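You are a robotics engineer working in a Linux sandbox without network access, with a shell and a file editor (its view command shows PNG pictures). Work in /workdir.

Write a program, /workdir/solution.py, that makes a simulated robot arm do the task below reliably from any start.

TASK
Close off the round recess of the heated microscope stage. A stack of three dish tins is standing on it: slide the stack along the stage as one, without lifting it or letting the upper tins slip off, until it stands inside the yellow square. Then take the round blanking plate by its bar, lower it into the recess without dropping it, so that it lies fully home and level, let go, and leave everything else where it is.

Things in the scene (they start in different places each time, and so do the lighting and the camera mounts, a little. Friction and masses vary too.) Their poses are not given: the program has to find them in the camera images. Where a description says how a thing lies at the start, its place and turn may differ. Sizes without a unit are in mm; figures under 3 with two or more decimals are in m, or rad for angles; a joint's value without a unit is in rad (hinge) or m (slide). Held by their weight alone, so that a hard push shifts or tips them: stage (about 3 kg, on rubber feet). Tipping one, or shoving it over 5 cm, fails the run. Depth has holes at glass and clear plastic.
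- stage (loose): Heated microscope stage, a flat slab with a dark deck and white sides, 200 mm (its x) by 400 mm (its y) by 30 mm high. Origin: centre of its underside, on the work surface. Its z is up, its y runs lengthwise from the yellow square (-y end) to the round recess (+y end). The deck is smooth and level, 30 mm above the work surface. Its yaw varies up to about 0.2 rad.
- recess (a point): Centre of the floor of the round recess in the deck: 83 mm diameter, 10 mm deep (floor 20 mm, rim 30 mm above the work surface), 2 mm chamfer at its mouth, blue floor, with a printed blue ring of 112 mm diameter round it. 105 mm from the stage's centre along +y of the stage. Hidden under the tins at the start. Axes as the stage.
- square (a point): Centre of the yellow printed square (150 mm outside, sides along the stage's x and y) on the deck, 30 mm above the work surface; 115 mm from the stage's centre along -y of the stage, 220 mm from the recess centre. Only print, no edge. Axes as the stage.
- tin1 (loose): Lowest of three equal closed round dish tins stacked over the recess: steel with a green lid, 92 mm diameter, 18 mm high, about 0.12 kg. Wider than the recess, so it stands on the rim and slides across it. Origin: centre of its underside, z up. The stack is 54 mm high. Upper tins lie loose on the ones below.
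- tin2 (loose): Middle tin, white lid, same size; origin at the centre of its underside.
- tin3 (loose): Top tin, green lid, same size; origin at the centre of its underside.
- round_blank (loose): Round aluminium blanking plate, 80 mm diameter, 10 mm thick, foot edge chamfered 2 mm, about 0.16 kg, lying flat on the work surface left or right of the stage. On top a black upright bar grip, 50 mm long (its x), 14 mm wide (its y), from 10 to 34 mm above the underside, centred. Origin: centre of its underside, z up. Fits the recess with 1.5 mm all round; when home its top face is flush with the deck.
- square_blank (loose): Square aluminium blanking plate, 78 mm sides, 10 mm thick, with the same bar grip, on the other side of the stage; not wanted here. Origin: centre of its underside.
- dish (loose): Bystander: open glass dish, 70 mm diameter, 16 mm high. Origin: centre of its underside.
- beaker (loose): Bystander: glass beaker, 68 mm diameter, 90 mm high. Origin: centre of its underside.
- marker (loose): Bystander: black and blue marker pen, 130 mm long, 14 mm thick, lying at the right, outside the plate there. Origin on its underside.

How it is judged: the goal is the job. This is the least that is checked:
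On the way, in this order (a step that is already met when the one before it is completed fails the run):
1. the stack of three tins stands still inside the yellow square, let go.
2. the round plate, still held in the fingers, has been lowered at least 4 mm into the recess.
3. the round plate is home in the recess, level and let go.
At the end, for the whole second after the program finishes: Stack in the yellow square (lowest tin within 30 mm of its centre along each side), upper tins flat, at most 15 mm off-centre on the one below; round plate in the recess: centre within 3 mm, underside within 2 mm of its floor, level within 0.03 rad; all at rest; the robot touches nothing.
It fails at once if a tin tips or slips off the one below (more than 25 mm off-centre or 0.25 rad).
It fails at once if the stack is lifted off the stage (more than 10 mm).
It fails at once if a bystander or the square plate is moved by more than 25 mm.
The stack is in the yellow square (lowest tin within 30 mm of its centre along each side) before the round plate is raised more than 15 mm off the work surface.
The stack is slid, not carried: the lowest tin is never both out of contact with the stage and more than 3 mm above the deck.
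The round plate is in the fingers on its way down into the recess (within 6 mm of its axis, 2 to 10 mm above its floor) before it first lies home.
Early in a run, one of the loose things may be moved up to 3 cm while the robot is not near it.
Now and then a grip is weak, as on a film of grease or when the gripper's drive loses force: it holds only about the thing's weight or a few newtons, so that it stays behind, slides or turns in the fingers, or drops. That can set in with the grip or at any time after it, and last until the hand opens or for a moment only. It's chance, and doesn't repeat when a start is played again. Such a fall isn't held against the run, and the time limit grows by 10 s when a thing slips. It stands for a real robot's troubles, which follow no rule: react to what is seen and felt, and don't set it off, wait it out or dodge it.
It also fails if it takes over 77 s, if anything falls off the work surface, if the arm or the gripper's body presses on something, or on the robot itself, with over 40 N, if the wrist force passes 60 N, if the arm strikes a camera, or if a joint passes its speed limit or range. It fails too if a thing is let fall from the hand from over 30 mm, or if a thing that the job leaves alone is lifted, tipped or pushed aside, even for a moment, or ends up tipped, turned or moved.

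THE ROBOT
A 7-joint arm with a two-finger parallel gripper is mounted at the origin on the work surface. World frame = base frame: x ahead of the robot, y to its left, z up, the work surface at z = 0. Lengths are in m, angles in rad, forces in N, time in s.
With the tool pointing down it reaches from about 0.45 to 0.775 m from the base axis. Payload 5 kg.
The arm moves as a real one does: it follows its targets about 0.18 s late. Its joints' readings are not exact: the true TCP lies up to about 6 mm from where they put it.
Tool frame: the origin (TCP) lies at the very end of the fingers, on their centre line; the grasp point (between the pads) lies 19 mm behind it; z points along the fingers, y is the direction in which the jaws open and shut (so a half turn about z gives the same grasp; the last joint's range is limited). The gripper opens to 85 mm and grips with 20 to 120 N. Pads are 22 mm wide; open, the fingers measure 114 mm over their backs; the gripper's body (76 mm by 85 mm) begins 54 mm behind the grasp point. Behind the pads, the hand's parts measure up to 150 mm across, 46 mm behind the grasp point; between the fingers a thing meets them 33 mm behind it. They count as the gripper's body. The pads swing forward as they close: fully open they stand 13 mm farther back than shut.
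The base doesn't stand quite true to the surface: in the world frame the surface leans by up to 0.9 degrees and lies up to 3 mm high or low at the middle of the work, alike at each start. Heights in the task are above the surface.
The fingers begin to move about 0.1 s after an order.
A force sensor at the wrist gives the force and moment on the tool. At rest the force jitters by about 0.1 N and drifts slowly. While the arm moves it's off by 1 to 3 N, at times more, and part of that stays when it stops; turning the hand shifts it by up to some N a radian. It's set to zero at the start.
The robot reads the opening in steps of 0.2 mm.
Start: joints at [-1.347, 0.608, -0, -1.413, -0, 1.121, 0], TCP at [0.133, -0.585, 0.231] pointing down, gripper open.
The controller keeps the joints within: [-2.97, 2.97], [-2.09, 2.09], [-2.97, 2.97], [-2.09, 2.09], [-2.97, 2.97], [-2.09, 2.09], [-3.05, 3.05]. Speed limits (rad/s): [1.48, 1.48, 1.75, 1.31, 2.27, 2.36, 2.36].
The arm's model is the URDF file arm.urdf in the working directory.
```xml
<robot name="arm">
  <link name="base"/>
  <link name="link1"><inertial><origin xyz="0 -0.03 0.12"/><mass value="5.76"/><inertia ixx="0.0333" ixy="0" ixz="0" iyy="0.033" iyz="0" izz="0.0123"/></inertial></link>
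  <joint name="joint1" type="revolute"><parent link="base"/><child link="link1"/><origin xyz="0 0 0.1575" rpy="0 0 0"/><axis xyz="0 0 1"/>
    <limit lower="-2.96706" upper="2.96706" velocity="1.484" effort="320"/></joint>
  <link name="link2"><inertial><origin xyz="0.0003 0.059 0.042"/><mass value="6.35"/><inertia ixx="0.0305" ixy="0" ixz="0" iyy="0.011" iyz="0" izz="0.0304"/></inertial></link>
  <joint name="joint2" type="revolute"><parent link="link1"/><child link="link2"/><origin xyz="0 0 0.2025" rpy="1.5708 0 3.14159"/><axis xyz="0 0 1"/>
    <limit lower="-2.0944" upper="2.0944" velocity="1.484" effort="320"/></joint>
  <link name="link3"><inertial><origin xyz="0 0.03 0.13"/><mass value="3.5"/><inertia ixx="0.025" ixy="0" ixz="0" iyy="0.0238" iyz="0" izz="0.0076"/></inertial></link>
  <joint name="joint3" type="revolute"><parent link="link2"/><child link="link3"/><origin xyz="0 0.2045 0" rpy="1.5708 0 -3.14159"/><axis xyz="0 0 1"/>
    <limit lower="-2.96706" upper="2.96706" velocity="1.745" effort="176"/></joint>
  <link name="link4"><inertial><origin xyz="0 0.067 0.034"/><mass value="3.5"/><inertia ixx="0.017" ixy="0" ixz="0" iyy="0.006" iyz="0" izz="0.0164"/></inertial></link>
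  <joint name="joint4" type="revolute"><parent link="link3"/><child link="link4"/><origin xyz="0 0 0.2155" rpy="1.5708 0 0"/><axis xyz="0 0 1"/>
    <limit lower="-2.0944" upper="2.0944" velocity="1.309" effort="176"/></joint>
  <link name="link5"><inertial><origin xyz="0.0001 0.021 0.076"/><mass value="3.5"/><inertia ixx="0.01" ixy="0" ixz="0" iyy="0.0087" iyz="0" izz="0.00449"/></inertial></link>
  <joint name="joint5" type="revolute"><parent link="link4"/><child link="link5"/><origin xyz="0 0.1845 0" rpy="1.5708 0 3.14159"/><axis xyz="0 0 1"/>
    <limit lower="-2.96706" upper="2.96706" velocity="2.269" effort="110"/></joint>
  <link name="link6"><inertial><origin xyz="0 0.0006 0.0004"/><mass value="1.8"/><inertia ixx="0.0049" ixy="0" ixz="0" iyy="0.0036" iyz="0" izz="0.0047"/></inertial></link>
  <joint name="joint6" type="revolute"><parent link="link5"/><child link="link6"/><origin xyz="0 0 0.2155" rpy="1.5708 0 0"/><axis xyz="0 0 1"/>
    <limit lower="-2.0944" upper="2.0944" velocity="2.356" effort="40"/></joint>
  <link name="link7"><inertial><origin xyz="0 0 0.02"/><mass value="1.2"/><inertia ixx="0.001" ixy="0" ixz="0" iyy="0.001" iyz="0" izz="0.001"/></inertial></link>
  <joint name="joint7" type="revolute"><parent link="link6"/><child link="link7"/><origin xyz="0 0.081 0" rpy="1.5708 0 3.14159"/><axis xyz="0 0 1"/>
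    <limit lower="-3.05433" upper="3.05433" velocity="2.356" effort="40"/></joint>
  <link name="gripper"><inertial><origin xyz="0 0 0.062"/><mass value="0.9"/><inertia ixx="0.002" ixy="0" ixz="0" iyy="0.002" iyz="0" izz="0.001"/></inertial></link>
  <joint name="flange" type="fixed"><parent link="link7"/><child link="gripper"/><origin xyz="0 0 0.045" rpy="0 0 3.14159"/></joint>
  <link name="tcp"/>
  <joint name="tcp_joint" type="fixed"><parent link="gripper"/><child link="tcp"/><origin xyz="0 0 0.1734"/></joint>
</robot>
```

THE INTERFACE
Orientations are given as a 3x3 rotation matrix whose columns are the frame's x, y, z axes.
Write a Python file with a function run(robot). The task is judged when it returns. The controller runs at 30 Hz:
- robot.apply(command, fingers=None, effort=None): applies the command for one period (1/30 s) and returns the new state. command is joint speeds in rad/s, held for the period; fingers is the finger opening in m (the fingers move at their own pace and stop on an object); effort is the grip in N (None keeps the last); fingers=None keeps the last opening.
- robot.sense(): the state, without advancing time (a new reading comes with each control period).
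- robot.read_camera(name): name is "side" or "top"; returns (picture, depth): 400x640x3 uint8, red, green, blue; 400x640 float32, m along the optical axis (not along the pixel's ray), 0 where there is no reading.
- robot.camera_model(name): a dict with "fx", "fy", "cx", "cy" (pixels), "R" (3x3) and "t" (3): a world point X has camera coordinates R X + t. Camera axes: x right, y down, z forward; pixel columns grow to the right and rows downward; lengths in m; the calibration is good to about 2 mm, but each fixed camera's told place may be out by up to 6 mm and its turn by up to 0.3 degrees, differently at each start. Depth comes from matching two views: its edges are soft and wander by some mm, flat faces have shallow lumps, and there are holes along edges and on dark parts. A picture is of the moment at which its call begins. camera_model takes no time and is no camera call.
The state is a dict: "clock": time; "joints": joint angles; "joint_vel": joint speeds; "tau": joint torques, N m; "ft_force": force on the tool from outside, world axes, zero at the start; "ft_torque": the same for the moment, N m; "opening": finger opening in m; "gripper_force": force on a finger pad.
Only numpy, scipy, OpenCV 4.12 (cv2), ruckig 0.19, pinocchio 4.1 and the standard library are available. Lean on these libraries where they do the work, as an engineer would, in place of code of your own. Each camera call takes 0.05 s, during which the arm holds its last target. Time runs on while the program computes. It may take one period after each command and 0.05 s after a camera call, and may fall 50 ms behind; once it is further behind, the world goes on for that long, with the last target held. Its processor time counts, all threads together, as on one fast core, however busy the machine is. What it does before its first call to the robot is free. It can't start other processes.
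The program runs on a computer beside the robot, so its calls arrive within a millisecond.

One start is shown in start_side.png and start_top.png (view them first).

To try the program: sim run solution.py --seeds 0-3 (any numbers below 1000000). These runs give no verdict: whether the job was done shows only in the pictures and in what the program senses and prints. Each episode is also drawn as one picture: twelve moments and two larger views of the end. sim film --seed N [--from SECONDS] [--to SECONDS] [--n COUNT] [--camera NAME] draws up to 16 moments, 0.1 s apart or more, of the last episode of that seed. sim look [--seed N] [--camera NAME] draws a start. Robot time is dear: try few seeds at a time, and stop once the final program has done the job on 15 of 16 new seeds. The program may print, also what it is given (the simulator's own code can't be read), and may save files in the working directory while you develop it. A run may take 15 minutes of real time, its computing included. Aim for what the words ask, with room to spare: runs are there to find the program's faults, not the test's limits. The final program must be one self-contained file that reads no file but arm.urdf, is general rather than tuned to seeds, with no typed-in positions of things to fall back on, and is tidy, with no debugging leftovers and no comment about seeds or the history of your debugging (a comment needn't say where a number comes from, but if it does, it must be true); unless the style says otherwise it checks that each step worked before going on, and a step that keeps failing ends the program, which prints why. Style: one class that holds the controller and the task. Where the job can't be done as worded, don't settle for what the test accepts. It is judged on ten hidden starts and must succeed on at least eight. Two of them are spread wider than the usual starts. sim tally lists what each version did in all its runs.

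View /workdir/start_side.png

View /workdir/start_top.png

```bash
cd /workdir; ls -la; sim --help; sim run --help; sim look --help; sim film --help; nproc; python3 -c "import pinocchio, ruckig, cv2; print('ok')"
```

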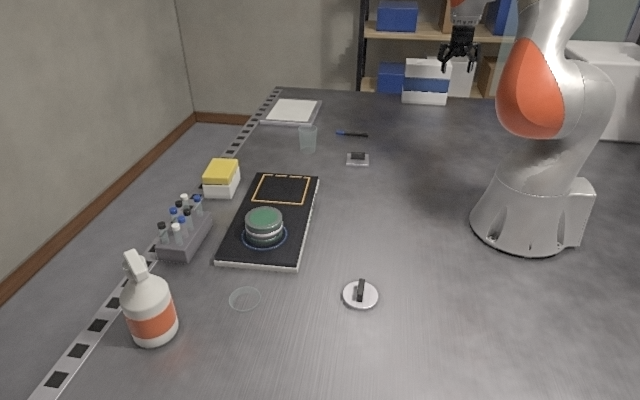

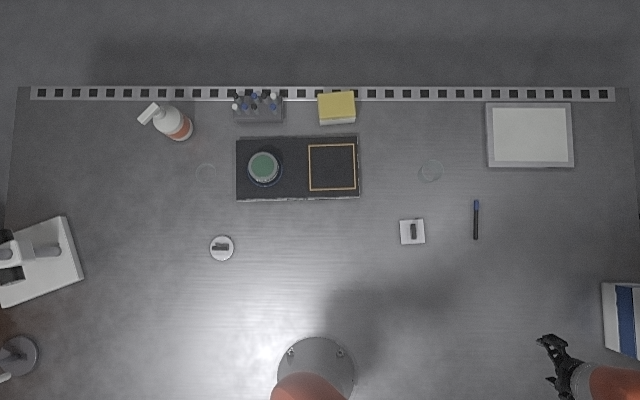

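```text
total 636
drwxr-xr-x  3 agent agent   4096 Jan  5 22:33 .
drwxr-xr-x 23 root  root    4096 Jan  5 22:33 ..
-rw-r--r--  1 agent agent   3293 Jan  1  1970 arm.urdf
drwxr-xr-x  2 agent agent   4096 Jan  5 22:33 pics
-rw-r--r--  1 agent agent 314261 Jan  1  1970 start_side.png
-rw-r--r--  1 agent agent 318019 Jan  1  1970 start_top.png
usage: sim [-h] {run,look,film,tally} ...

positional arguments:
  {run,look,film,tally}

options:
  -h, --help            show this help message and exit
usage: sim run [-h] [--seeds SEEDS] [--film] program

positional arguments:
  program

options:
  -h, --help     show this help message and exit
  --seeds SEEDS
  --film
usage: sim look [-h] [--seed SEED] [--camera CAMERA]

options:
  -h, --help       show this help message and exit
  --seed SEED
  --camera CAMERA
usage: sim film [-h] [--seed SEED] [--from START] [--to STOP] [--n N]
                [--camera CAMERA]

options:
  -h, --help       show this help message and exit
  --seed SEED
  --from START
  --to STOP
  --n N
  --camera CAMERA
4
ok
```

```bash
cd /workdir; mkdir -p data; cat > cap.py <<'E'
import numpy as np, pickle, time, os
def run(robot):
    d={}
    for n in ("top","side"):
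        d[n]=[robot.read_camera(n) for _ in range(3)]
        d[n+"_m"]=robot.camera_model(n)
    d['s']=robot.sense()
    k=len(os.listdir('data'))
    pickle.dump(d,open('data/c_%d.pkl'%time.time_ns(),'wb'))
    print(d['top_m'],d['side_m'],d['s'])
E
time sim run cap.py --seeds 0-1; ls data pics; sim look --seed 2
```

```text
seed 0: ran (1.6 s)
  peaks (forces smoothed over 0.04 s; joint_speed as a share of its limit): {'wrist_N': 0.03, 'joint_speed': 0.0}
  printed:
    {'fx': 372.6297426320282, 'fy': 372.6297426320282, 'cx': 324.5660018809776, 'cy': 198.19295584877426, 'R': array([[-0.00734694, -0.99997082, -0.00209111],
           [-0.99460699,  0.00752384, -0.10344237],
           [ 0.10345508,  0.00131985, -0.99463325]]), 't': array([-0.04502074,  0.55842642,  1.14935582])} {'fx': 399.02880874386125, 'fy': 399.02880874386125, 'cx': 316.729086266685, 'cy': 188.79027040707712, 'R': array([[-0.98086711, -0.19464275,  0.00373025],
           [-0.10447989,  0.51014642, -0.8537181 ],
           [ 0.16426706, -0.83777374, -0.52072209]]), 't': array([0.53543999, 0.13600276, 1.04793645])} {'clock': 0.3, 'joints': array([-1.34701011e+00,  6.07802720e-01, -4.45867988e-06, -1.41319377e+00,
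            9.13024946e-06,  1.12060482e+00, -9.32732363e-08]), 'joint_vel': array([ 1.79800151e-03,  2.95671829e-04, -1.01417995e-03, -2.71421534e-03,
           -8.96726842e-04,  2.10005487e-04, -1.04622031e-05]), 'tau': array([-7.44982774e-01, -5.81955539e+01, -8.46869784e-01,  2.38378980e+01,
           -6.79925848e-01,  2.76869285e-02,  8.66983972e-03]), 'ft_force': array([-0.05947707,  0.01314381,  0.01072335]), 'ft_torque': array([-0.00605495,  0.00710345, -0.00659583]), 'gripper_force': 0.0, 'opening': 0.085442}
seed 1: ran (1.6 s)
  peaks (forces smoothed over 0.04 s; joint_speed as a share of its limit): {'wrist_N': 0.03, 'joint_speed': 0.0}
  printed:
    {'fx': 372.6297426320282, 'fy': 372.6297426320282, 'cx': 324.5660018809776, 'cy': 198.19295584877426, 'R': array([[-0.02039211, -0.99977461, -0.00590721],
           [-0.99349475,  0.02092542, -0.11193888],
           [ 0.11203726,  0.00358611, -0.99369754]]), 't': array([-0.02482766,  0.55247207,  1.16804091])} {'fx': 399.02880874386125, 'fy': 399.02880874386125, 'cx': 316.729086266685, 'cy': 188.79027040707712, 'R': array([[-0.98508229, -0.16905319, -0.03215422],
           [-0.06230718,  0.52456532, -0.84908718],
           [ 0.16040788, -0.83441731, -0.52727324]]), 't': array([0.53930161, 0.10977103, 1.07115258])} {'clock': 0.3, 'joints': array([-1.34699904e+00,  6.07792898e-01, -1.43799417e-06, -1.41320109e+00,
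           -3.05014356e-06,  1.12059953e+00, -5.90326170e-06]), 'joint_vel': array([-4.43637129e-05, -8.97218226e-04, -1.05545783e-04,  6.02736897e-04,
           -1.36352617e-03,  1.19118869e-03,  1.26283579e-03]), 'tau': array([-7.86335563e-01, -5.82189712e+01, -8.52469856e-01,  2.37738736e+01,
           -6.73916232e-01,  7.96592719e-03, -1.44577181e-04]), 'ft_force': array([-0.0763854 , -0.060198  ,  0.05394599]), 'ft_torque': array([ 0.00657062, -0.00544809, -0.00718106]), 'gripper_force': 0.0, 'opening': 0.085442}
2 run
data:
c_1799188513145575740.pkl
c_1799188513165271019.pkl

pics:
picture: /workdir/pics/look_1.png

real	0m3.195s
user	0m0.026s
sys	0m0.001s
```

```bash
cd /workdir; sed -i '/print(d/d' cap.py; sim run cap.py --seeds 2-13 | grep -c ran; cat > v.py <<'E'
import pickle,glob,cv2,numpy as np
D=[pickle.load(open(f,'rb')) for f in sorted(glob.glob('data/c_*'))]
ims=[d['top'][0][0][70:310,100:540,::-1] for d in D[2:14]]
cv2.imwrite('pics/a.png',np.vstack([np.hstack(ims[i:i+3]) for i in range(0,12,3)]))
d=D[0]
o=[]
for n,sl in(('top',np.s_[110:280,180:450]),('side',np.s_[150:320,170:440])):
    im,z=d[n][0];m=d[n+'_m']
    v,u=np.mgrid[:400,:640]
    P=(np.stack([(u-m['cx'])/m['fx']*z,(v-m['cy'])/m['fy']*z,z],-1)-m['t'])@m['R']
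    h=cv2.applyColorMap(np.clip((P[...,2]+.015)/.11*255,0,255).astype('u1'),cv2.COLORMAP_TURBO);h[z==0]=0
    o.append(np.hstack([cv2.resize(x[sl],None,fx=3.5,fy=3.5,interpolation=cv2.INTER_NEAREST) for x in (im[...,::-1],h)]))
    print(-m['R'].T@m['t'])
cv2.imwrite('pics/b.png',np.vstack(o))
E
python3 v.py
```

View /workdir/pics/a.png

View /workdir/pics/b.png

```text
12
[ 0.41750771 -0.0405715   1.22237581]
[0.36627468 0.92737683 0.67533609]
```

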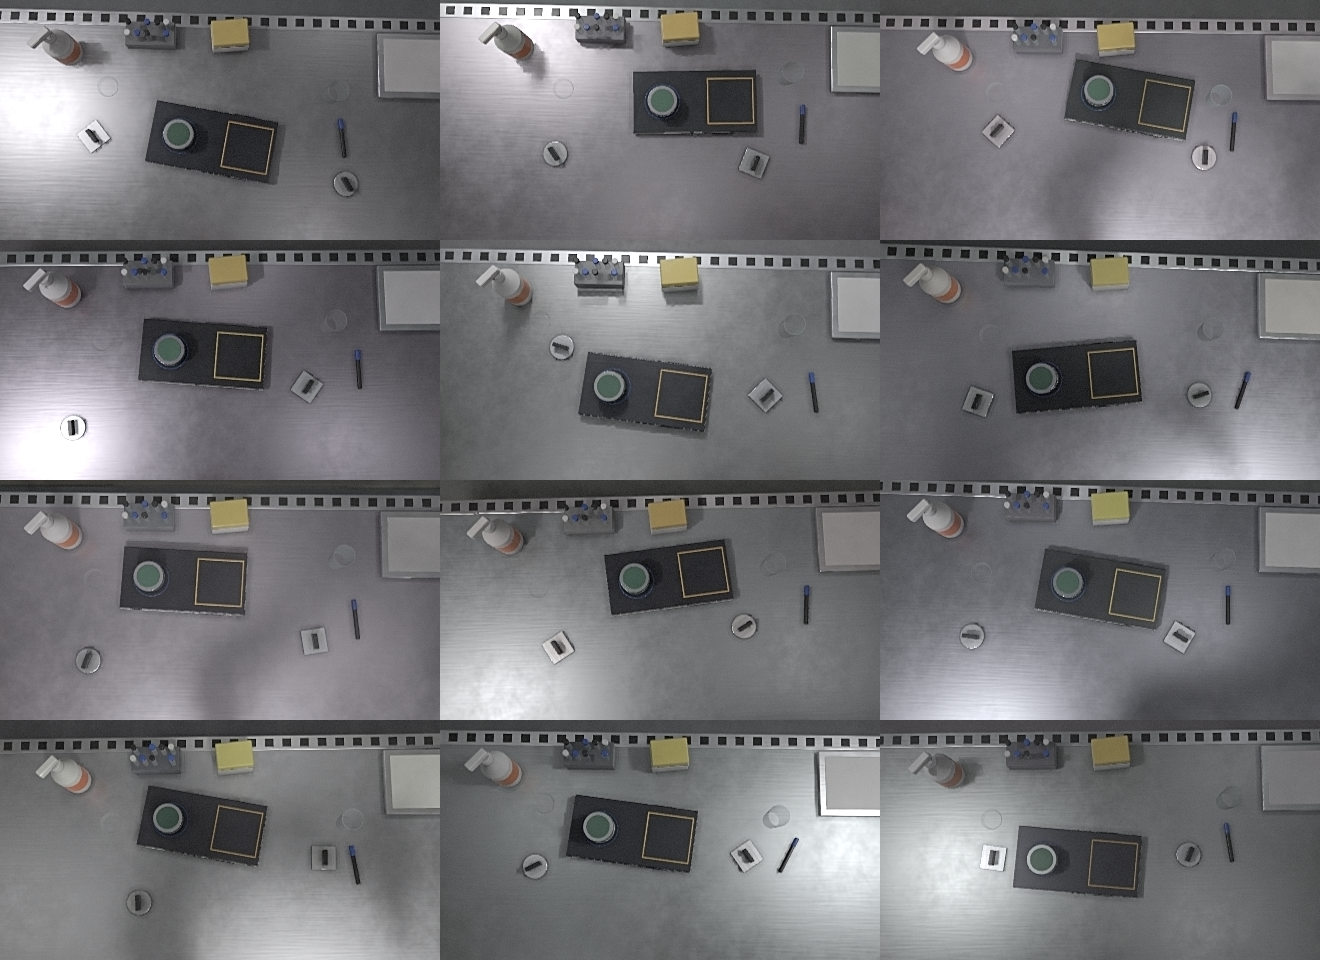

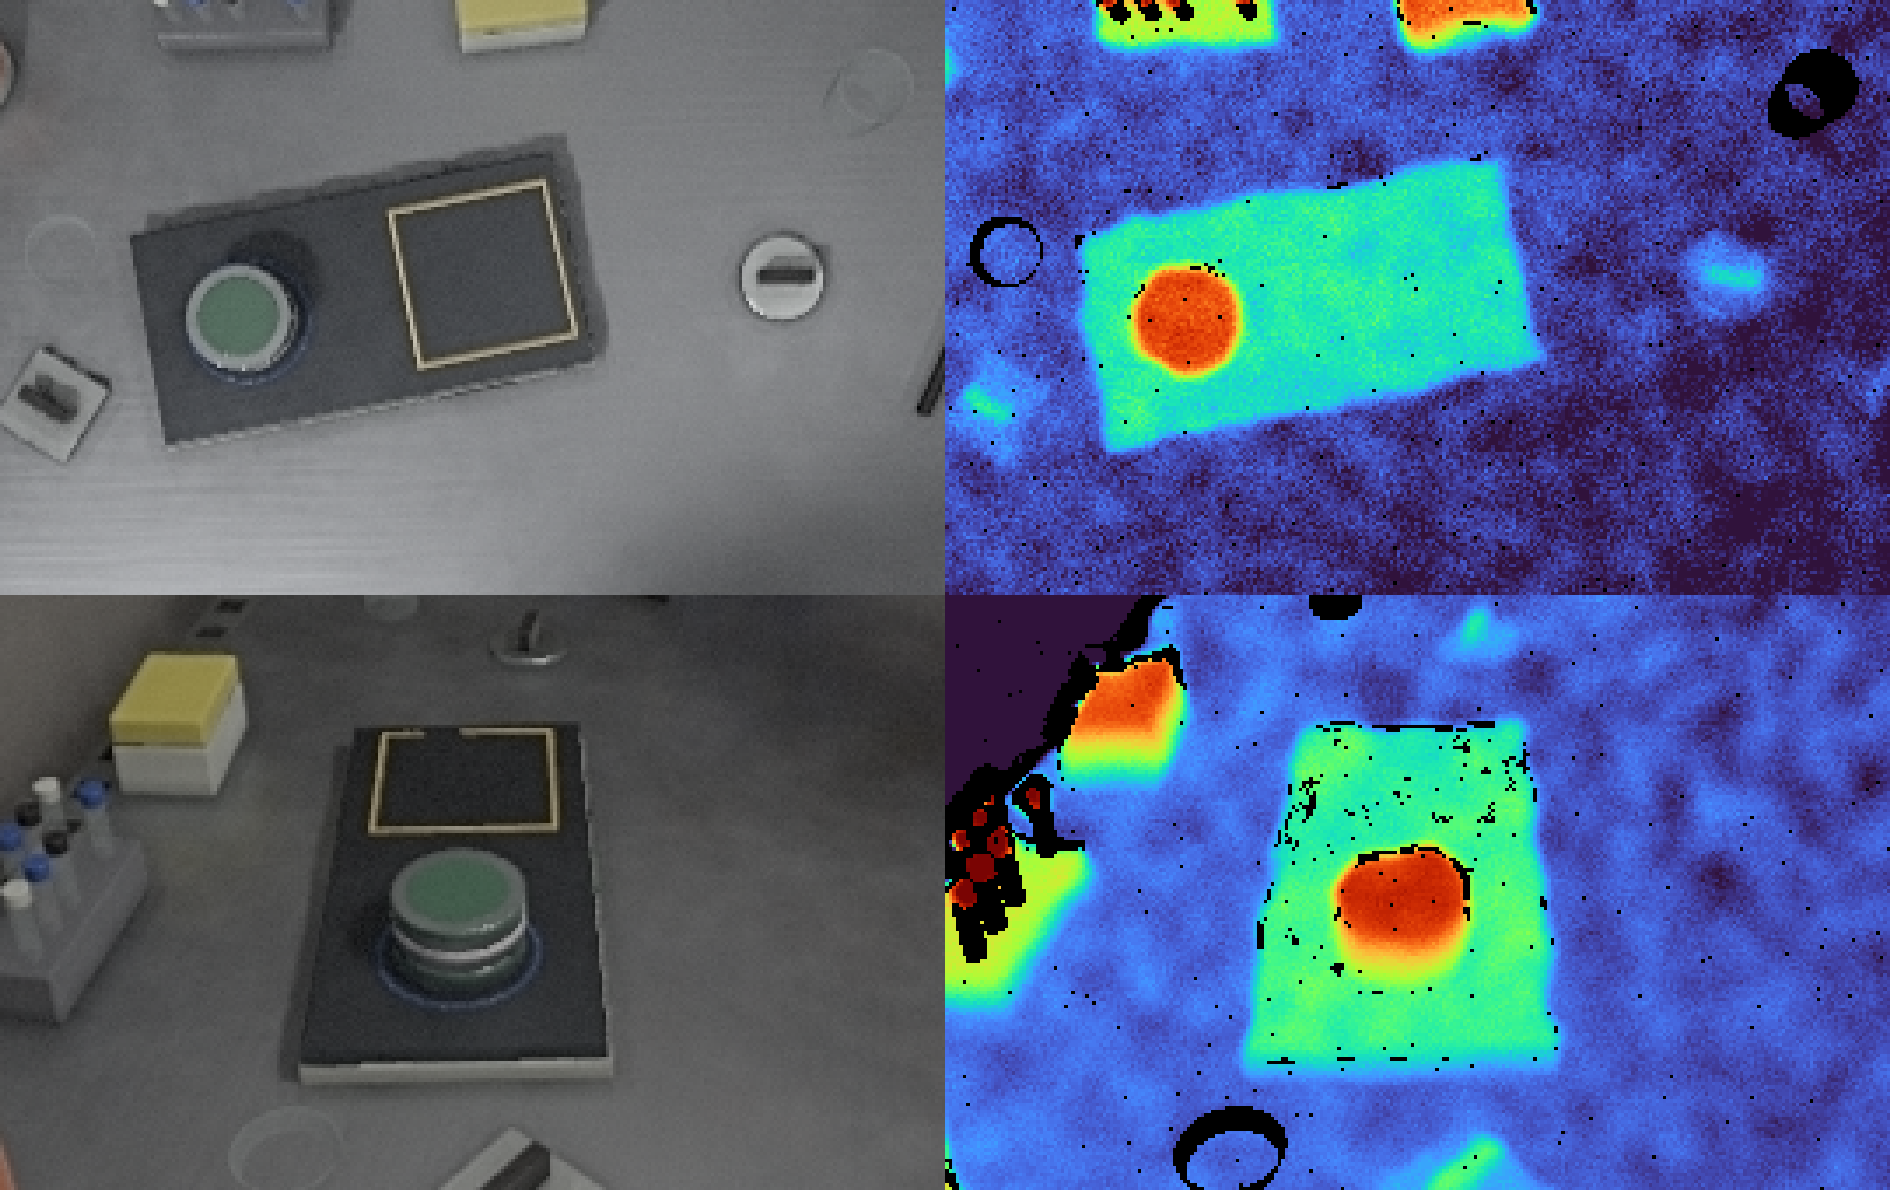

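```bash
cd /workdir; cat > v2.py <<'E'
import pickle,glob,cv2,numpy as np
from scipy import ndimage as ni
np.set_printoptions(precision=4,suppress=True,linewidth=150)
D=[pickle.load(open(f,'rb')) for f in sorted(glob.glob('data/c_*'))]
T=[]
for d in D:
  for n in('top','side'):
    im,z=d[n][0];m=d[n+'_m']
    v,u=np.mgrid[:400,:640]
    P=(np.stack([(u-m['cx'])/m['fx']*z,(v-m['cy'])/m['fy']*z,z],-1)-m['t'])@m['R']
    k=(z>0)&(abs(P[...,2])<.025)&(P[...,0]>.25)&(P[...,0]<.85)&(abs(P[...,1])<.55)
    p=P[k];A=np.c_[p[:,0]-.6,p[:,1],np.ones(len(p))];w=np.ones(len(p),bool)
    for t in(.012,.007,.005,.005):
        c=np.linalg.lstsq(A[w],p[w,2],rcond=None)[0];r=p[:,2]-A@c;w=abs(r)<t
    H=P[...,2]-(c[0]*(P[...,0]-.6)+c[1]*P[...,1]+c[2]);H[z==0]=0
    print(n,c,r[w].std().round(4),(d[n][1][1]-z)[k&(d[n][1][1]>0)].std().round(4),end=' | ')
    if n=='top':
        L,N=ni.label(cv2.GaussianBlur(H,(0,0),1)>.018)
        for i in range(1,N+1):
            q=P[L==i];cc=q.mean(0)
            if 10<len(q)<250 and .3<np.hypot(*cc[:2])<.85 and cc[0]>.15:
                print(len(q),cc[:2].round(2),H[L==i].max().round(3),end=';')
                y,x=map(int,ni.center_of_mass(L==i));s=np.s_[y-24:y+24,x-24:x+24]
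                h=cv2.applyColorMap(np.clip((H[s]+.005)/.045*255,0,255).astype('u1'),cv2.COLORMAP_TURBO)
                T.append(cv2.resize(np.hstack([im[s][...,::-1],h]),None,fx=4,fy=4,interpolation=cv2.INTER_CUBIC))
  print()
while len(T)%5:T.append(T[0]*0)
cv2.imwrite('pics/a.png',np.vstack([np.hstack(T[i:i+5]) for i in range(0,len(T),5)]))
E
python3 v2.py
```

View /workdir/pics/a.png

```text
top [ 0.0104  0.0083 -0.008 ] 0.0025 0.0039 | 101 [ 0.58 -0.3 ] 0.033;81 [0.47 0.39] 0.035;46 [ 0.18 -0.41] 0.261;side [ 0.0102  0.0007 -0.0025] 0.0021 0.0043 | 
top [0.013  0.0055 0.0035] 0.0024 0.0037 | 32 [0.67 0.12] 0.094;99 [ 0.43 -0.35] 0.034;124 [0.42 0.3 ] 0.034;side [ 0.008   0.0056 -0.0076] 0.0021 0.0042 | 
top [0.0148 0.005  0.0063] 0.0024 0.0039 | 85 [0.53 0.38] 0.036;79 [ 0.39 -0.43] 0.037;side [ 0.0169  0.0047 -0.0053] 0.0021 0.0043 | 
top [ 0.0118 -0.0003 -0.0021] 0.0024 0.004 | 116 [0.45 0.33] 0.035;76 [ 0.43 -0.32] 0.038;side [ 0.0137 -0.0008  0.0028] 0.002 0.0044 | 
top [ 0.013   0.0062 -0.0029] 0.0024 0.004 | 94 [0.55 0.32] 0.035;103 [ 0.47 -0.35] 0.035;side [ 0.0104  0.0051 -0.0018] 0.0021 0.0041 | 
top [ 0.0115  0.0048 -0.0028] 0.0024 0.0039 | 86 [ 0.48 -0.31] 0.039;141 [0.37 0.44] 0.035;side [ 0.0141  0.0059 -0.0053] 0.0022 0.0044 | 
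top [ 0.0167  0.0037 -0.003 ] 0.0024 0.0039 | 83 [0.62 0.31] 0.033;99 [ 0.48 -0.35] 0.037;side [ 0.0135  0.0031 -0.0019] 0.0021 0.0042 | 
top [0.0124 0.0023 0.0015] 0.0024 0.0039 | 77 [ 0.47 -0.36] 0.035;110 [0.43 0.34] 0.039;side [0.0109 0.0005 0.0019] 0.0021 0.0044 | 
top [ 0.013   0.0018 -0.0036] 0.0024 0.0039 | 92 [ 0.46 -0.34] 0.035;118 [0.39 0.39] 0.035;side [0.0164 0.0024 0.0032] 0.0021 0.0043 | 
top [0.0141 0.0033 0.0006] 0.0025 0.004 | 80 [ 0.5  -0.29] 0.033;90 [0.45 0.3 ] 0.037;91 [ 0.29 -0.24] 0.591;side [ 0.0117  0.0075 -0.0124] 0.0021 0.0045 | 
top [0.0121 0.0082 0.0013] 0.0025 0.004 | 98 [0.43 0.38] 0.038;75 [ 0.44 -0.3 ] 0.035;side [ 0.0111  0.0074 -0.0058] 0.0021 0.0043 | 
top [ 0.009   0.0031 -0.0062] 0.0025 0.004 | 83 [ 0.52 -0.35] 0.034;90 [0.38 0.25] 0.039;side [ 0.0121  0.0046 -0.0012] 0.0022 0.0039 | 
top [ 0.0149  0.0063 -0.0004] 0.0025 0.0039 | 89 [ 0.53 -0.31] 0.036;71 [0.5  0.36] 0.035;side [0.014  0.0021 0.0038] 0.0022 0.0042 | 
top [0.0196 0.0067 0.0073] 0.0024 0.0039 | 89 [ 0.54 -0.3 ] 0.034;120 [0.53 0.34] 0.037;side [0.0077 0.0046 0.0037] 0.0021 0.0041 | 
Traceback (most recent call last):
  File "/workdir/v2.py", line 28, in <module>
    cv2.imwrite('pics/a.png',np.vstack([np.hstack(T[i:i+5]) for i in range(0,len(T),5)]))
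                                        ~~~~~~~~~^^^^^^^^^^
ValueError: all the input array dimensions except for the concatenation axis must match exactly, but along dimension 0, the array at index 0 has size 192 and the array at index 2 has size 108
```

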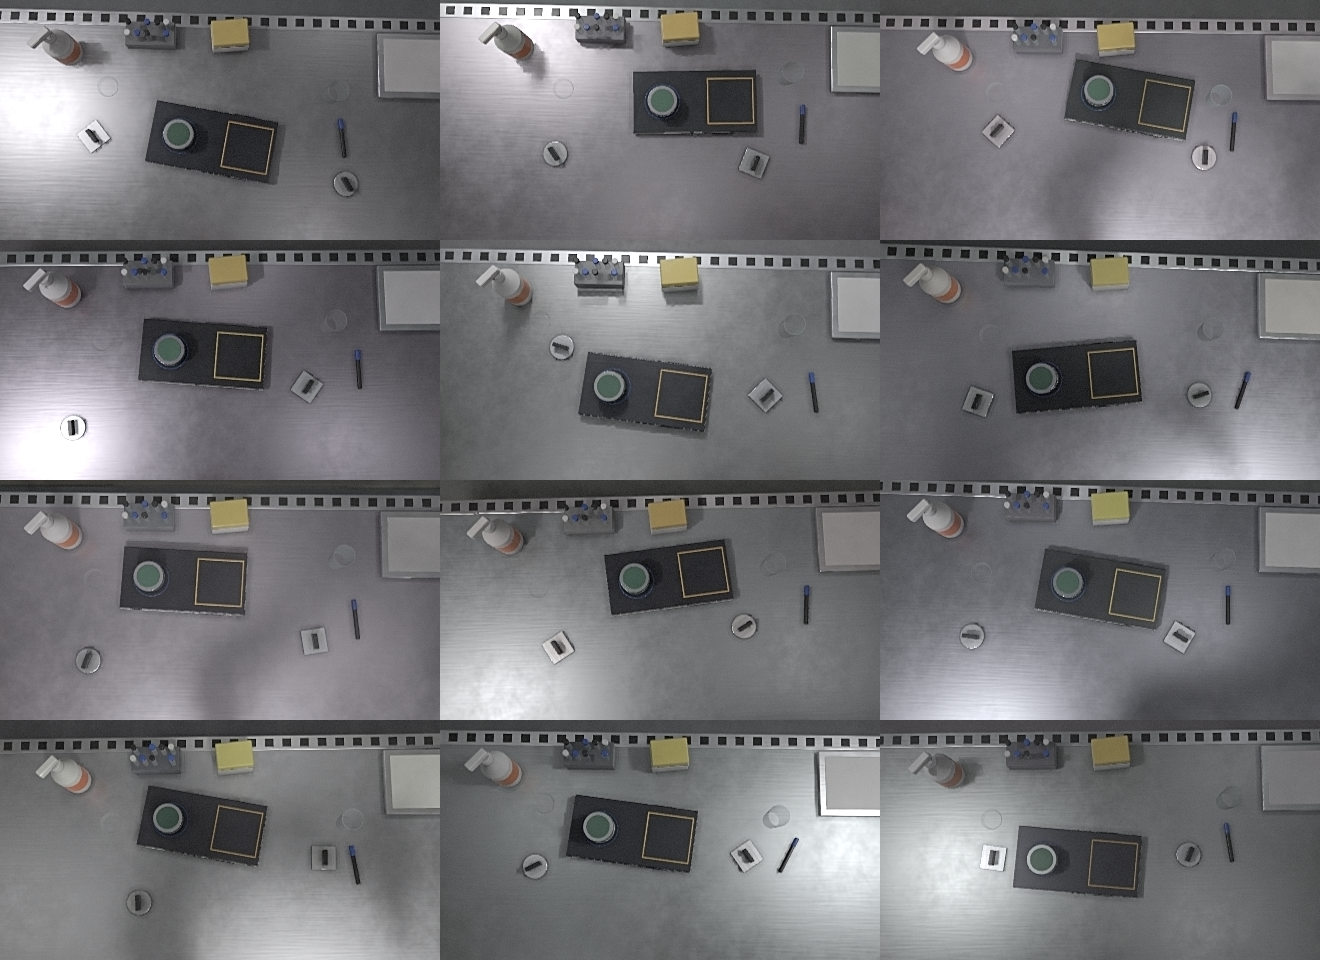

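```bash
cd /workdir; cat > head.py <<'E'
"""Slide the stack of tins into the yellow square, then seat the round plate in the recess."""
from types import SimpleNamespace

import cv2
import numpy as np
import pinocchio as pin
import ruckig
from scipy import ndimage
from scipy.spatial.transform import Rotation

# Sizes of the things (m). Heights are above the work surface.
DECK = 0.030
STAGE_HALF = np.array([0.100, 0.200])
SQUARE_TO_CENTRE = 0.115
SQUARE_TO_RECESS = 0.220
SQUARE_LINE = 0.0725
RING_LINE = 0.054
RECESS_DEPTH = 0.010
TIN_RADIUS = 0.046
LID_RADIUS = 0.036
STACK_TOP = DECK + 0.054
PLATE_RADIUS = 0.040
PLATE_TOP = 0.010
SQUARE_PLATE_HALF = 0.039
BAR_HALF = np.array([0.025, 0.007])
BAR_TOP = 0.034

ANGLES = np.linspace(0, 2 * np.pi, 48, endpoint=False)
CIRCLE = np.c_[np.cos(ANGLES), np.sin(ANGLES)]


class RecessCloser:
E
cat > vision.py <<'E'
    # ---------------------------------------------------------------- vision

    def look(self, name, frames=3):
        """Average a few frames; give each pixel its place and its height above the surface."""
        camera = self.robot.camera_model(name)
        pictures, depths = zip(*(self.robot.read_camera(name) for _ in range(frames)))
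        rgb = np.mean(pictures, axis=0, dtype=np.float32)
        depth = np.sum(depths, axis=0) / np.maximum(np.count_nonzero(depths, axis=0), 1)
        row, col = np.indices(depth.shape)
        points = np.dstack([(col - camera["cx"]) / camera["fx"] * depth,
                            (row - camera["cy"]) / camera["fy"] * depth, depth])
        points = (points - camera["t"]) @ camera["R"]
        if name not in self.planes:
            self.planes[name] = self.fit_surface(points[depth > 0][::3])
        plane = self.planes[name]
        height = np.where(depth > 0, points[..., 2] - points[..., :2] @ plane[:2] - plane[2], 0)
        height = np.where(depth > 0, height, cv2.medianBlur(height.astype(np.float32), 5))
        return SimpleNamespace(camera=camera, plane=plane, rgb=rgb, grey=rgb.mean(axis=2),
                               xy=points[..., :2], height=height, valid=depth > 0)

    @staticmethod
    def fit_surface(points):
        """Coefficients (a, b, c) of the work surface z = a x + b y + c within the arm's reach."""
        x, y, z = points.T
        points = points[(abs(z) < 0.025) & (x > 0.2) & (np.hypot(x, y) < 0.9)]
        design = np.c_[points[:, :2], np.ones(len(points))]
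        inliers = abs(points[:, 2] - np.median(points[:, 2])) < 0.012
        for tolerance in (0.008, 0.005, 0.005, 0.005):
            plane = np.linalg.lstsq(design[inliers], points[inliers, 2], rcond=None)[0]
            inliers = abs(design @ plane - points[:, 2]) < tolerance
        return plane

    @staticmethod
    def sample(view, image, xy, height):
        """Values of an image at the given places and height above the surface."""
        camera = view.camera
        z = xy @ view.plane[:2] + view.plane[2] + height
        p = np.concatenate([xy, z[..., None]], axis=-1) @ camera["R"].T + camera["t"]
        pixels = [camera["fy"] * p[..., 1] / p[..., 2] + camera["cy"],
                  camera["fx"] * p[..., 0] / p[..., 2] + camera["cx"]]
        return ndimage.map_coordinates(image, pixels, order=1, mode="nearest")

    @staticmethod
    def place(poses, outline):
        """An outline (M, 2) put at each of the poses (N, 3: x, y, yaw), as (N, M, 2)."""
        turned = (outline[:, 0] + 1j * outline[:, 1]) * np.exp(1j * poses[:, 2:3])
        return poses[:, None, :2] + np.dstack([turned.real, turned.imag])

    @staticmethod
    def square_outline(half):
        """Points along a square, and their outward normals."""
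        normals = np.repeat([[1, 0], [0, 1], [-1, 0], [0, -1]], 12, axis=0)
        along = np.tile(np.linspace(-0.9, 0.9, 12), 4)[:, None]
        return half * (normals + along * normals[:, ::-1]), normals

    @staticmethod
    def best_fit(score, guess, span, count=9, rounds=4):
        """Coarse-to-fine grid search; score rates many parameter rows at once."""
        best, span = np.array(guess, float), np.array(span, float)
        for _ in range(rounds):
            axes = np.meshgrid(*[np.linspace(-s, s, count) for s in span])
            trials = best + np.stack(axes, axis=-1).reshape(-1, len(span))
            scores = score(trials)
            best, span, count = trials[scores.argmax()], 2 * span / (count - 1), 7
        return best, scores.max()

    def find_stage(self, view, last=None):
        """Pose of the stage from its yellow square, sought near the deck or the last sighting."""
        if last is None:
            deck = (abs(view.height - DECK) < 0.009) & (np.linalg.norm(view.xy, axis=2) < 0.95)
            labels, count = ndimage.label(ndimage.binary_opening(deck, np.ones((5, 5))))
            if not count:
                raise RuntimeError("the stage is not in sight")
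            deck = (labels == np.bincount(labels[labels > 0]).argmax()) & view.valid
            centre, size, degrees = cv2.minAreaRect(view.xy[deck].astype(np.float32))
            yaw = np.radians((degrees + 90 * (size[0] > size[1]) + 90) % 180 - 90)
            guess = [*(centre - SQUARE_TO_CENTRE * np.array([-np.sin(yaw), np.cos(yaw)])), yaw]
        else:
            guess = [*last.square, last.yaw]
        yellow = cv2.GaussianBlur(view.rgb @ np.float32([1, 0.5, -1]), (0, 0), 0.8)
        line, normals = self.square_outline(SQUARE_LINE)

        def score(poses):
            inner, on, outer = (self.sample(view, yellow, self.place(poses, line + d * normals), DECK)
                                for d in (-0.007, 0, 0.007))
            return np.clip(on - np.maximum(inner, outer), 0, None).mean(axis=1)

        pose, contrast = self.best_fit(score, guess, [0.04, 0.04, 0.2], count=19)
        if contrast < 5:
            raise RuntimeError("the yellow square is not in sight")
        axes = Rotation.from_euler("z", pose[2]).as_matrix()[:2, :2]
        return SimpleNamespace(square=pose[:2], yaw=pose[2], axes=axes, contrast=contrast,
                               centre=pose[:2] + SQUARE_TO_CENTRE * axes[:, 1],
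                               recess=pose[:2] + SQUARE_TO_RECESS * axes[:, 1])

    def find_stack(self, view, stage):
        """Centre of the top tin's green lid."""
        green = view.rgb @ np.float32([-0.5, 1, -0.5]) / (view.grey + 20)
        on_stage = (abs((view.xy - stage.centre) @ stage.axes) < STAGE_HALF + 0.02).all(axis=2)
        lid = on_stage & view.valid & (abs(view.height - STACK_TOP) < 0.009) & (green > 0.08)
        if lid.sum() < 100:
            raise RuntimeError("no stack of three tins is in sight on the stage")

        def score(centres):
            inner, outer = (self.sample(view, green, centres[:, None] + r * CIRCLE, STACK_TOP)
                            for r in (LID_RADIUS - 0.003, LID_RADIUS + 0.003))
            return (inner - outer).mean(axis=1)

        return self.best_fit(score, np.median(view.xy[lid], axis=0), [0.024, 0.024], count=17)[0]

    def find_ring(self, view, guess):
        """Centre of the blue ring round the recess, and its contrast."""
        blue = cv2.GaussianBlur(view.rgb @ np.float32([-1, 0, 1]), (0, 0), 0.7)

        def score(centres):
            inner, on, outer = (self.sample(view, blue, centres[:, None] + (RING_LINE + d) * CIRCLE, DECK)
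                                for d in (-0.006, 0, 0.006))
            return (on - (inner + outer) / 2).mean(axis=1)

        return self.best_fit(score, guess, [0.025, 0.025], count=21)

    def edge_strength(self, view, points, normals, height):
        """How much of each outline lies on an edge of either sign, from 0 to 1."""
        inner, outer = (self.sample(view, view.grey, points + d * normals, height) for d in (-0.002, 0.002))
        step = abs(inner - outer) / (inner + outer + 20)
        return (step / (step + 0.05)).mean(axis=-1)

    def fit_plate(self, view, guess, base):
        """Fit a plate whose underside is at height base; rate it as round and as square."""
        patch = np.stack(np.meshgrid(np.linspace(-1, 1, 9), [-1, 0, 1]), axis=-1).reshape(-1, 2)
        rim, normals = self.square_outline(1.0)

        def bar_score(poses):
            on = self.place(poses, patch * (BAR_HALF - 0.002))
            beside = self.place(poses, rim * (BAR_HALF + 0.004))
            dark, light, high, low = (self.sample(view, image, xy, base + BAR_TOP - 0.008).mean(axis=1)
                                      for image in (view.grey, view.height) for xy in (on, beside))
            return (light - dark) / (light + dark + 1) + (high - low) / 0.03

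        def round_score(centres):
            return self.edge_strength(view, centres[:, None] + PLATE_RADIUS * CIRCLE, CIRCLE, base + PLATE_TOP)

        def square_score(poses):
            return self.edge_strength(view, self.place(poses, SQUARE_PLATE_HALF * rim),
                                      self.place(poses * [0, 0, 1], normals), base + PLATE_TOP)

        bar, barness = self.best_fit(bar_score, [*guess, 0], [0.009, 0.009, np.pi / 2], count=13, rounds=3)
        centre, roundness = self.best_fit(round_score, bar[:2], [0.004, 0.004], rounds=3)
        squareness = self.best_fit(square_score, bar, [0.004, 0.004, 0.15], count=7, rounds=2)[1]
        return SimpleNamespace(centre=centre, yaw=bar[2], base=base, barness=barness, bar=bar,
                               roundness=roundness, squareness=squareness)

    def find_plate(self, view, stage):
        """The round plate: lying on the work surface, on the deck or in the recess."""
        height = cv2.GaussianBlur(view.height, (0, 0), 1)
        ridges = cv2.morphologyEx(height, cv2.MORPH_TOPHAT, np.ones((13, 13))) > 0.012
        labels, _ = ndimage.label(ridges & view.valid)
        plates = []
        for label, box in enumerate(ndimage.find_objects(labels), 1):
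            blob = labels[box] == label
            xy, top = view.xy[box][blob].mean(axis=0), height[box][blob].max()
            if 20 < blob.sum() < 300 and 0.024 < top < 0.074 and xy[0] > 0.1 and 0.3 < np.hypot(*xy) < 0.82:
                bases = np.array([0, DECK - RECESS_DEPTH, DECK])
                plates.append(self.fit_plate(view, xy, bases[abs(bases + BAR_TOP - top).argmin()]))
                plates[-1].top = top
        self.cands = plates
        plates = [p for p in plates if p.barness > 0.3 and p.roundness > max(p.squareness, 0.4)]
        if not plates:
            raise RuntimeError("the round plate is not in sight with its bar up")
        return max(plates, key=lambda p: p.roundness - p.squareness)
E
cat > t1.py <<'E'
import pickle,glob,time
exec(open('head.py').read()+open('vision.py').read())
np.set_printoptions(precision=4,suppress=True,linewidth=150)
class R:
    def __init__(s,d):s.d=d;s.i=0
    def camera_model(s,n):return s.d[n+'_m']
    def read_camera(s,n):s.i+=1;return s.d[n][s.i%3]
T=[]
for f in sorted(glob.glob('data/c_*')):
    c=RecessCloser();c.robot=R(pickle.load(open(f,'rb')));c.planes={}
    t=time.process_time();v=c.look('top');t1=time.process_time();st=c.find_stage(v);k=c.find_stack(v,st);p=c.find_plate(v,st);t2=time.process_time()
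    s=c.look('side');ss=c.find_stage(s,st);ks=c.find_stack(s,ss)
    print('%.2f %.2f'%(t1-t,t2-t1),st.square,'yaw %.3f %.3f c %.0f %.0f'%(st.yaw,ss.yaw,st.contrast,ss.contrast),'stk',(k-st.recess)*1e3,(ks-ss.recess)*1e3,'cam',(ss.recess-st.recess)*1e3)
    for q in c.cands:
        print('    ',q is p,q.centre,'top %.3f bar %.2f r %.2f s %.2f'%(q.top,q.barness,q.roundness,q.squareness),(q.bar[:2]-q.centre)*1e3)
        g=np.stack(np.meshgrid(np.linspace(-.06,.06,240),np.linspace(-.06,.06,240)),-1)+q.centre
        im=np.dstack([c.sample(v,v.rgb[...,i],g,.01) for i in(2,1,0)]).astype('u1').copy()
        if q is p:
            for a in CIRCLE[::2]:cv2.circle(im,tuple((120+80*a).astype(int)),1,(0,0,255))
        d=np.array([np.cos(q.yaw),np.sin(q.yaw)])*50
        cv2.line(im,tuple((120-d).astype(int)),tuple((120+d).astype(int)),(0,255,0));T.append(im)
while len(T)%7:T.append(T[0]*0)
cv2.imwrite('pics/a.png',np.vstack([np.hstack(T[i:i+7]) for i in range(0,len(T),7)]))
E
python3 t1.py
```

View /workdir/pics/a.png

```text
0.07 0.27 [ 0.5882 -0.0132] yaw 0.181 0.178 c 32 26 stk [-1.6207 -1.0679] [-1.7369 -2.5409] cam [ 5.3217 -8.9244]
     False [ 0.8159 -0.014 ] top 0.074 bar 0.67 r 0.17 s 0.17 [-4.7778 -0.4444]
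     True [ 0.5809 -0.2962] top 0.030 bar 0.77 r 0.77 s 0.56 [-0.7778 -0.2222]
     False [0.4756 0.3925] top 0.028 bar 0.69 r 0.47 s 0.72 [-0.3333  0.8889]
0.04 0.20 [ 0.5369 -0.0338] yaw -0.197 -0.192 c 33 37 stk [-1.6736  0.7715] [-0.8029 -0.1788] cam [-6.6627 -1.2719]
     False [ 0.4227 -0.3446] top 0.032 bar 0.75 r 0.53 s 0.75 [ 0.6667 -1.7778]
     True [0.4165 0.2985] top 0.030 bar 0.79 r 0.71 s 0.51 [2.6667 2.1111]
0.03 0.20 [ 0.4975 -0.1218] yaw -0.164 -0.162 c 31 28 stk [ 0.6563 -0.5621] [ 0.6682 -1.1953] cam [ 1.1101 -0.0765]
     False [0.5244 0.3717] top 0.031 bar 0.91 r 0.46 s 0.65 [4.6667 4.4444]
     True [ 0.3857 -0.4455] top 0.031 bar 0.76 r 0.70 s 0.50 [-0.6667 -1.5556]
0.03 0.20 [ 0.6328 -0.2329] yaw 0.036 0.031 c 31 16 stk [-4.0351 -0.4911] [ -4.4725 -25.7836] cam [-2.2064 33.6162]
     True [0.4486 0.3364] top 0.032 bar 0.82 r 0.74 s 0.52 [-1.     -0.5556]
     False [ 0.433  -0.3142] top 0.031 bar 0.79 r 0.56 s 0.79 [-1.3333 -3.2222]
0.03 0.20 [ 0.6402 -0.219 ] yaw -0.171 -0.168 c 27 14 stk [ 0.4757 -4.1494] [ 1.7557 -3.4092] cam [-0.7139  1.4393]
     False [0.5518 0.3272] top 0.030 bar 0.73 r 0.53 s 0.79 [0.2222 0.2222]
     True [ 0.4733 -0.3488] top 0.031 bar 0.81 r 0.74 s 0.53 [-0.4444 -1.3333]
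0.03 0.20 [ 0.5848 -0.0915] yaw -0.091 -0.080 c 36 36 stk [-2.0293 -3.7691] [ 0.3041 -8.2721] cam [-0.6991 -0.9505]
     False [ 0.485  -0.3109] top 0.032 bar 0.84 r 0.55 s 0.79 [-1.8889 -1.1111]
     True [0.3637 0.4389] top 0.030 bar 0.73 r 0.60 s 0.39 [ 0.6667 -1.    ]
0.03 0.20 [ 0.4705 -0.078 ] yaw -0.106 -0.106 c 33 28 stk [-2.9232  2.9505] [-2.3632  1.6205] cam [0.1492 4.7928]
     True [0.6193 0.3157] top 0.029 bar 0.76 r 0.76 s 0.53 [-0.8889  0.2222]
     False [ 0.4792 -0.348 ] top 0.031 bar 0.77 r 0.54 s 0.80 [-0.2222 -2.2222]
0.03 0.22 [ 0.5377 -0.0846] yaw 0.116 0.115 c 30 24 stk [0.6636 2.6874] [0.7925 1.4181] cam [-2.4539  0.0209]
     True [ 0.475  -0.3691] top 0.031 bar 0.83 r 0.71 s 0.50 [0.2222 0.4444]
     False [0.4367 0.3456] top 0.033 bar 0.92 r 0.55 s 0.81 [-0.4444  0.8889]
0.03 0.21 [ 0.6443 -0.0315] yaw -0.049 -0.054 c 31 25 stk [-0.9966 -0.8226] [-0.935  -2.6808] cam [-0.0673  7.6808]
     False [ 0.459  -0.3396] top 0.031 bar 0.71 r 0.47 s 0.71 [-1.1111  0.1111]
     True [0.3888 0.3893] top 0.032 bar 0.65 r 0.74 s 0.50 [-0.8889  2.5556]
0.02 0.19 [ 0.6814 -0.1697] yaw 0.108 0.117 c 32 21 stk [0.3197 2.1396] [1.6405 4.1171] cam [-3.476  -2.7131]
     True [ 0.5014 -0.2985] top 0.028 bar 0.80 r 0.76 s 0.53 [ 0.4444 -1.4444]
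     False [0.4487 0.309 ] top 0.033 bar 0.93 r 0.51 s 0.73 [ 0.1111 -1.5556]
0.03 0.23 [ 0.5795 -0.1466] yaw -0.143 -0.137 c 29 23 stk [-2.8417 -3.7145] [-1.6096 -4.0245] cam [-2.0928  5.4698]
     False [ 0.8228 -0.0232] top 0.065 bar 0.69 r 0.18 s 0.18 [-1.      0.8889]
     True [0.4319 0.3804] top 0.030 bar 0.68 r 0.68 s 0.49 [ 1.2222 -0.1111]
     False [ 0.4471 -0.2965] top 0.029 bar 0.78 r 0.58 s 0.82 [-0.6667 -1.4444]
0.03 0.19 [ 0.6102 -0.0663] yaw -0.187 -0.187 c 24 12 stk [-3.6887  2.2448] [-4.082   1.0005] cam [12.5103 -2.4691]
     False [ 0.5224 -0.3525] top 0.029 bar 0.85 r 0.47 s 0.70 [0.4444 0.4444]
     True [0.3796 0.2556] top 0.030 bar 0.79 r 0.68 s 0.50 [0.4444 1.5556]
0.03 0.19 [ 0.5885 -0.0548] yaw -0.131 -0.121 c 32 8 stk [-1.964 -2.091] [-1.4324 -1.8306] cam [1.3011 1.4246]
     False [ 0.5326 -0.3113] top 0.030 bar 0.91 r 0.49 s 0.72 [ 0.1111 -0.8889]
     True [0.4959 0.3733] top 0.029 bar 0.84 r 0.76 s 0.50 [-0.7778  0.7778]
0.03 0.22 [ 0.506  -0.0593] yaw -0.095 -0.095 c 20 27 stk [-5.6414  0.2941] [-5.1295  0.0038] cam [-10.0412  -0.6584]
     True [ 0.5347 -0.3043] top 0.030 bar 0.68 r 0.65 s 0.46 [3.1111 0.3333]
     False [0.5321 0.3322] top 0.031 bar 0.73 r 0.44 s 0.67 [ 0.3333 -0.7778]
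```

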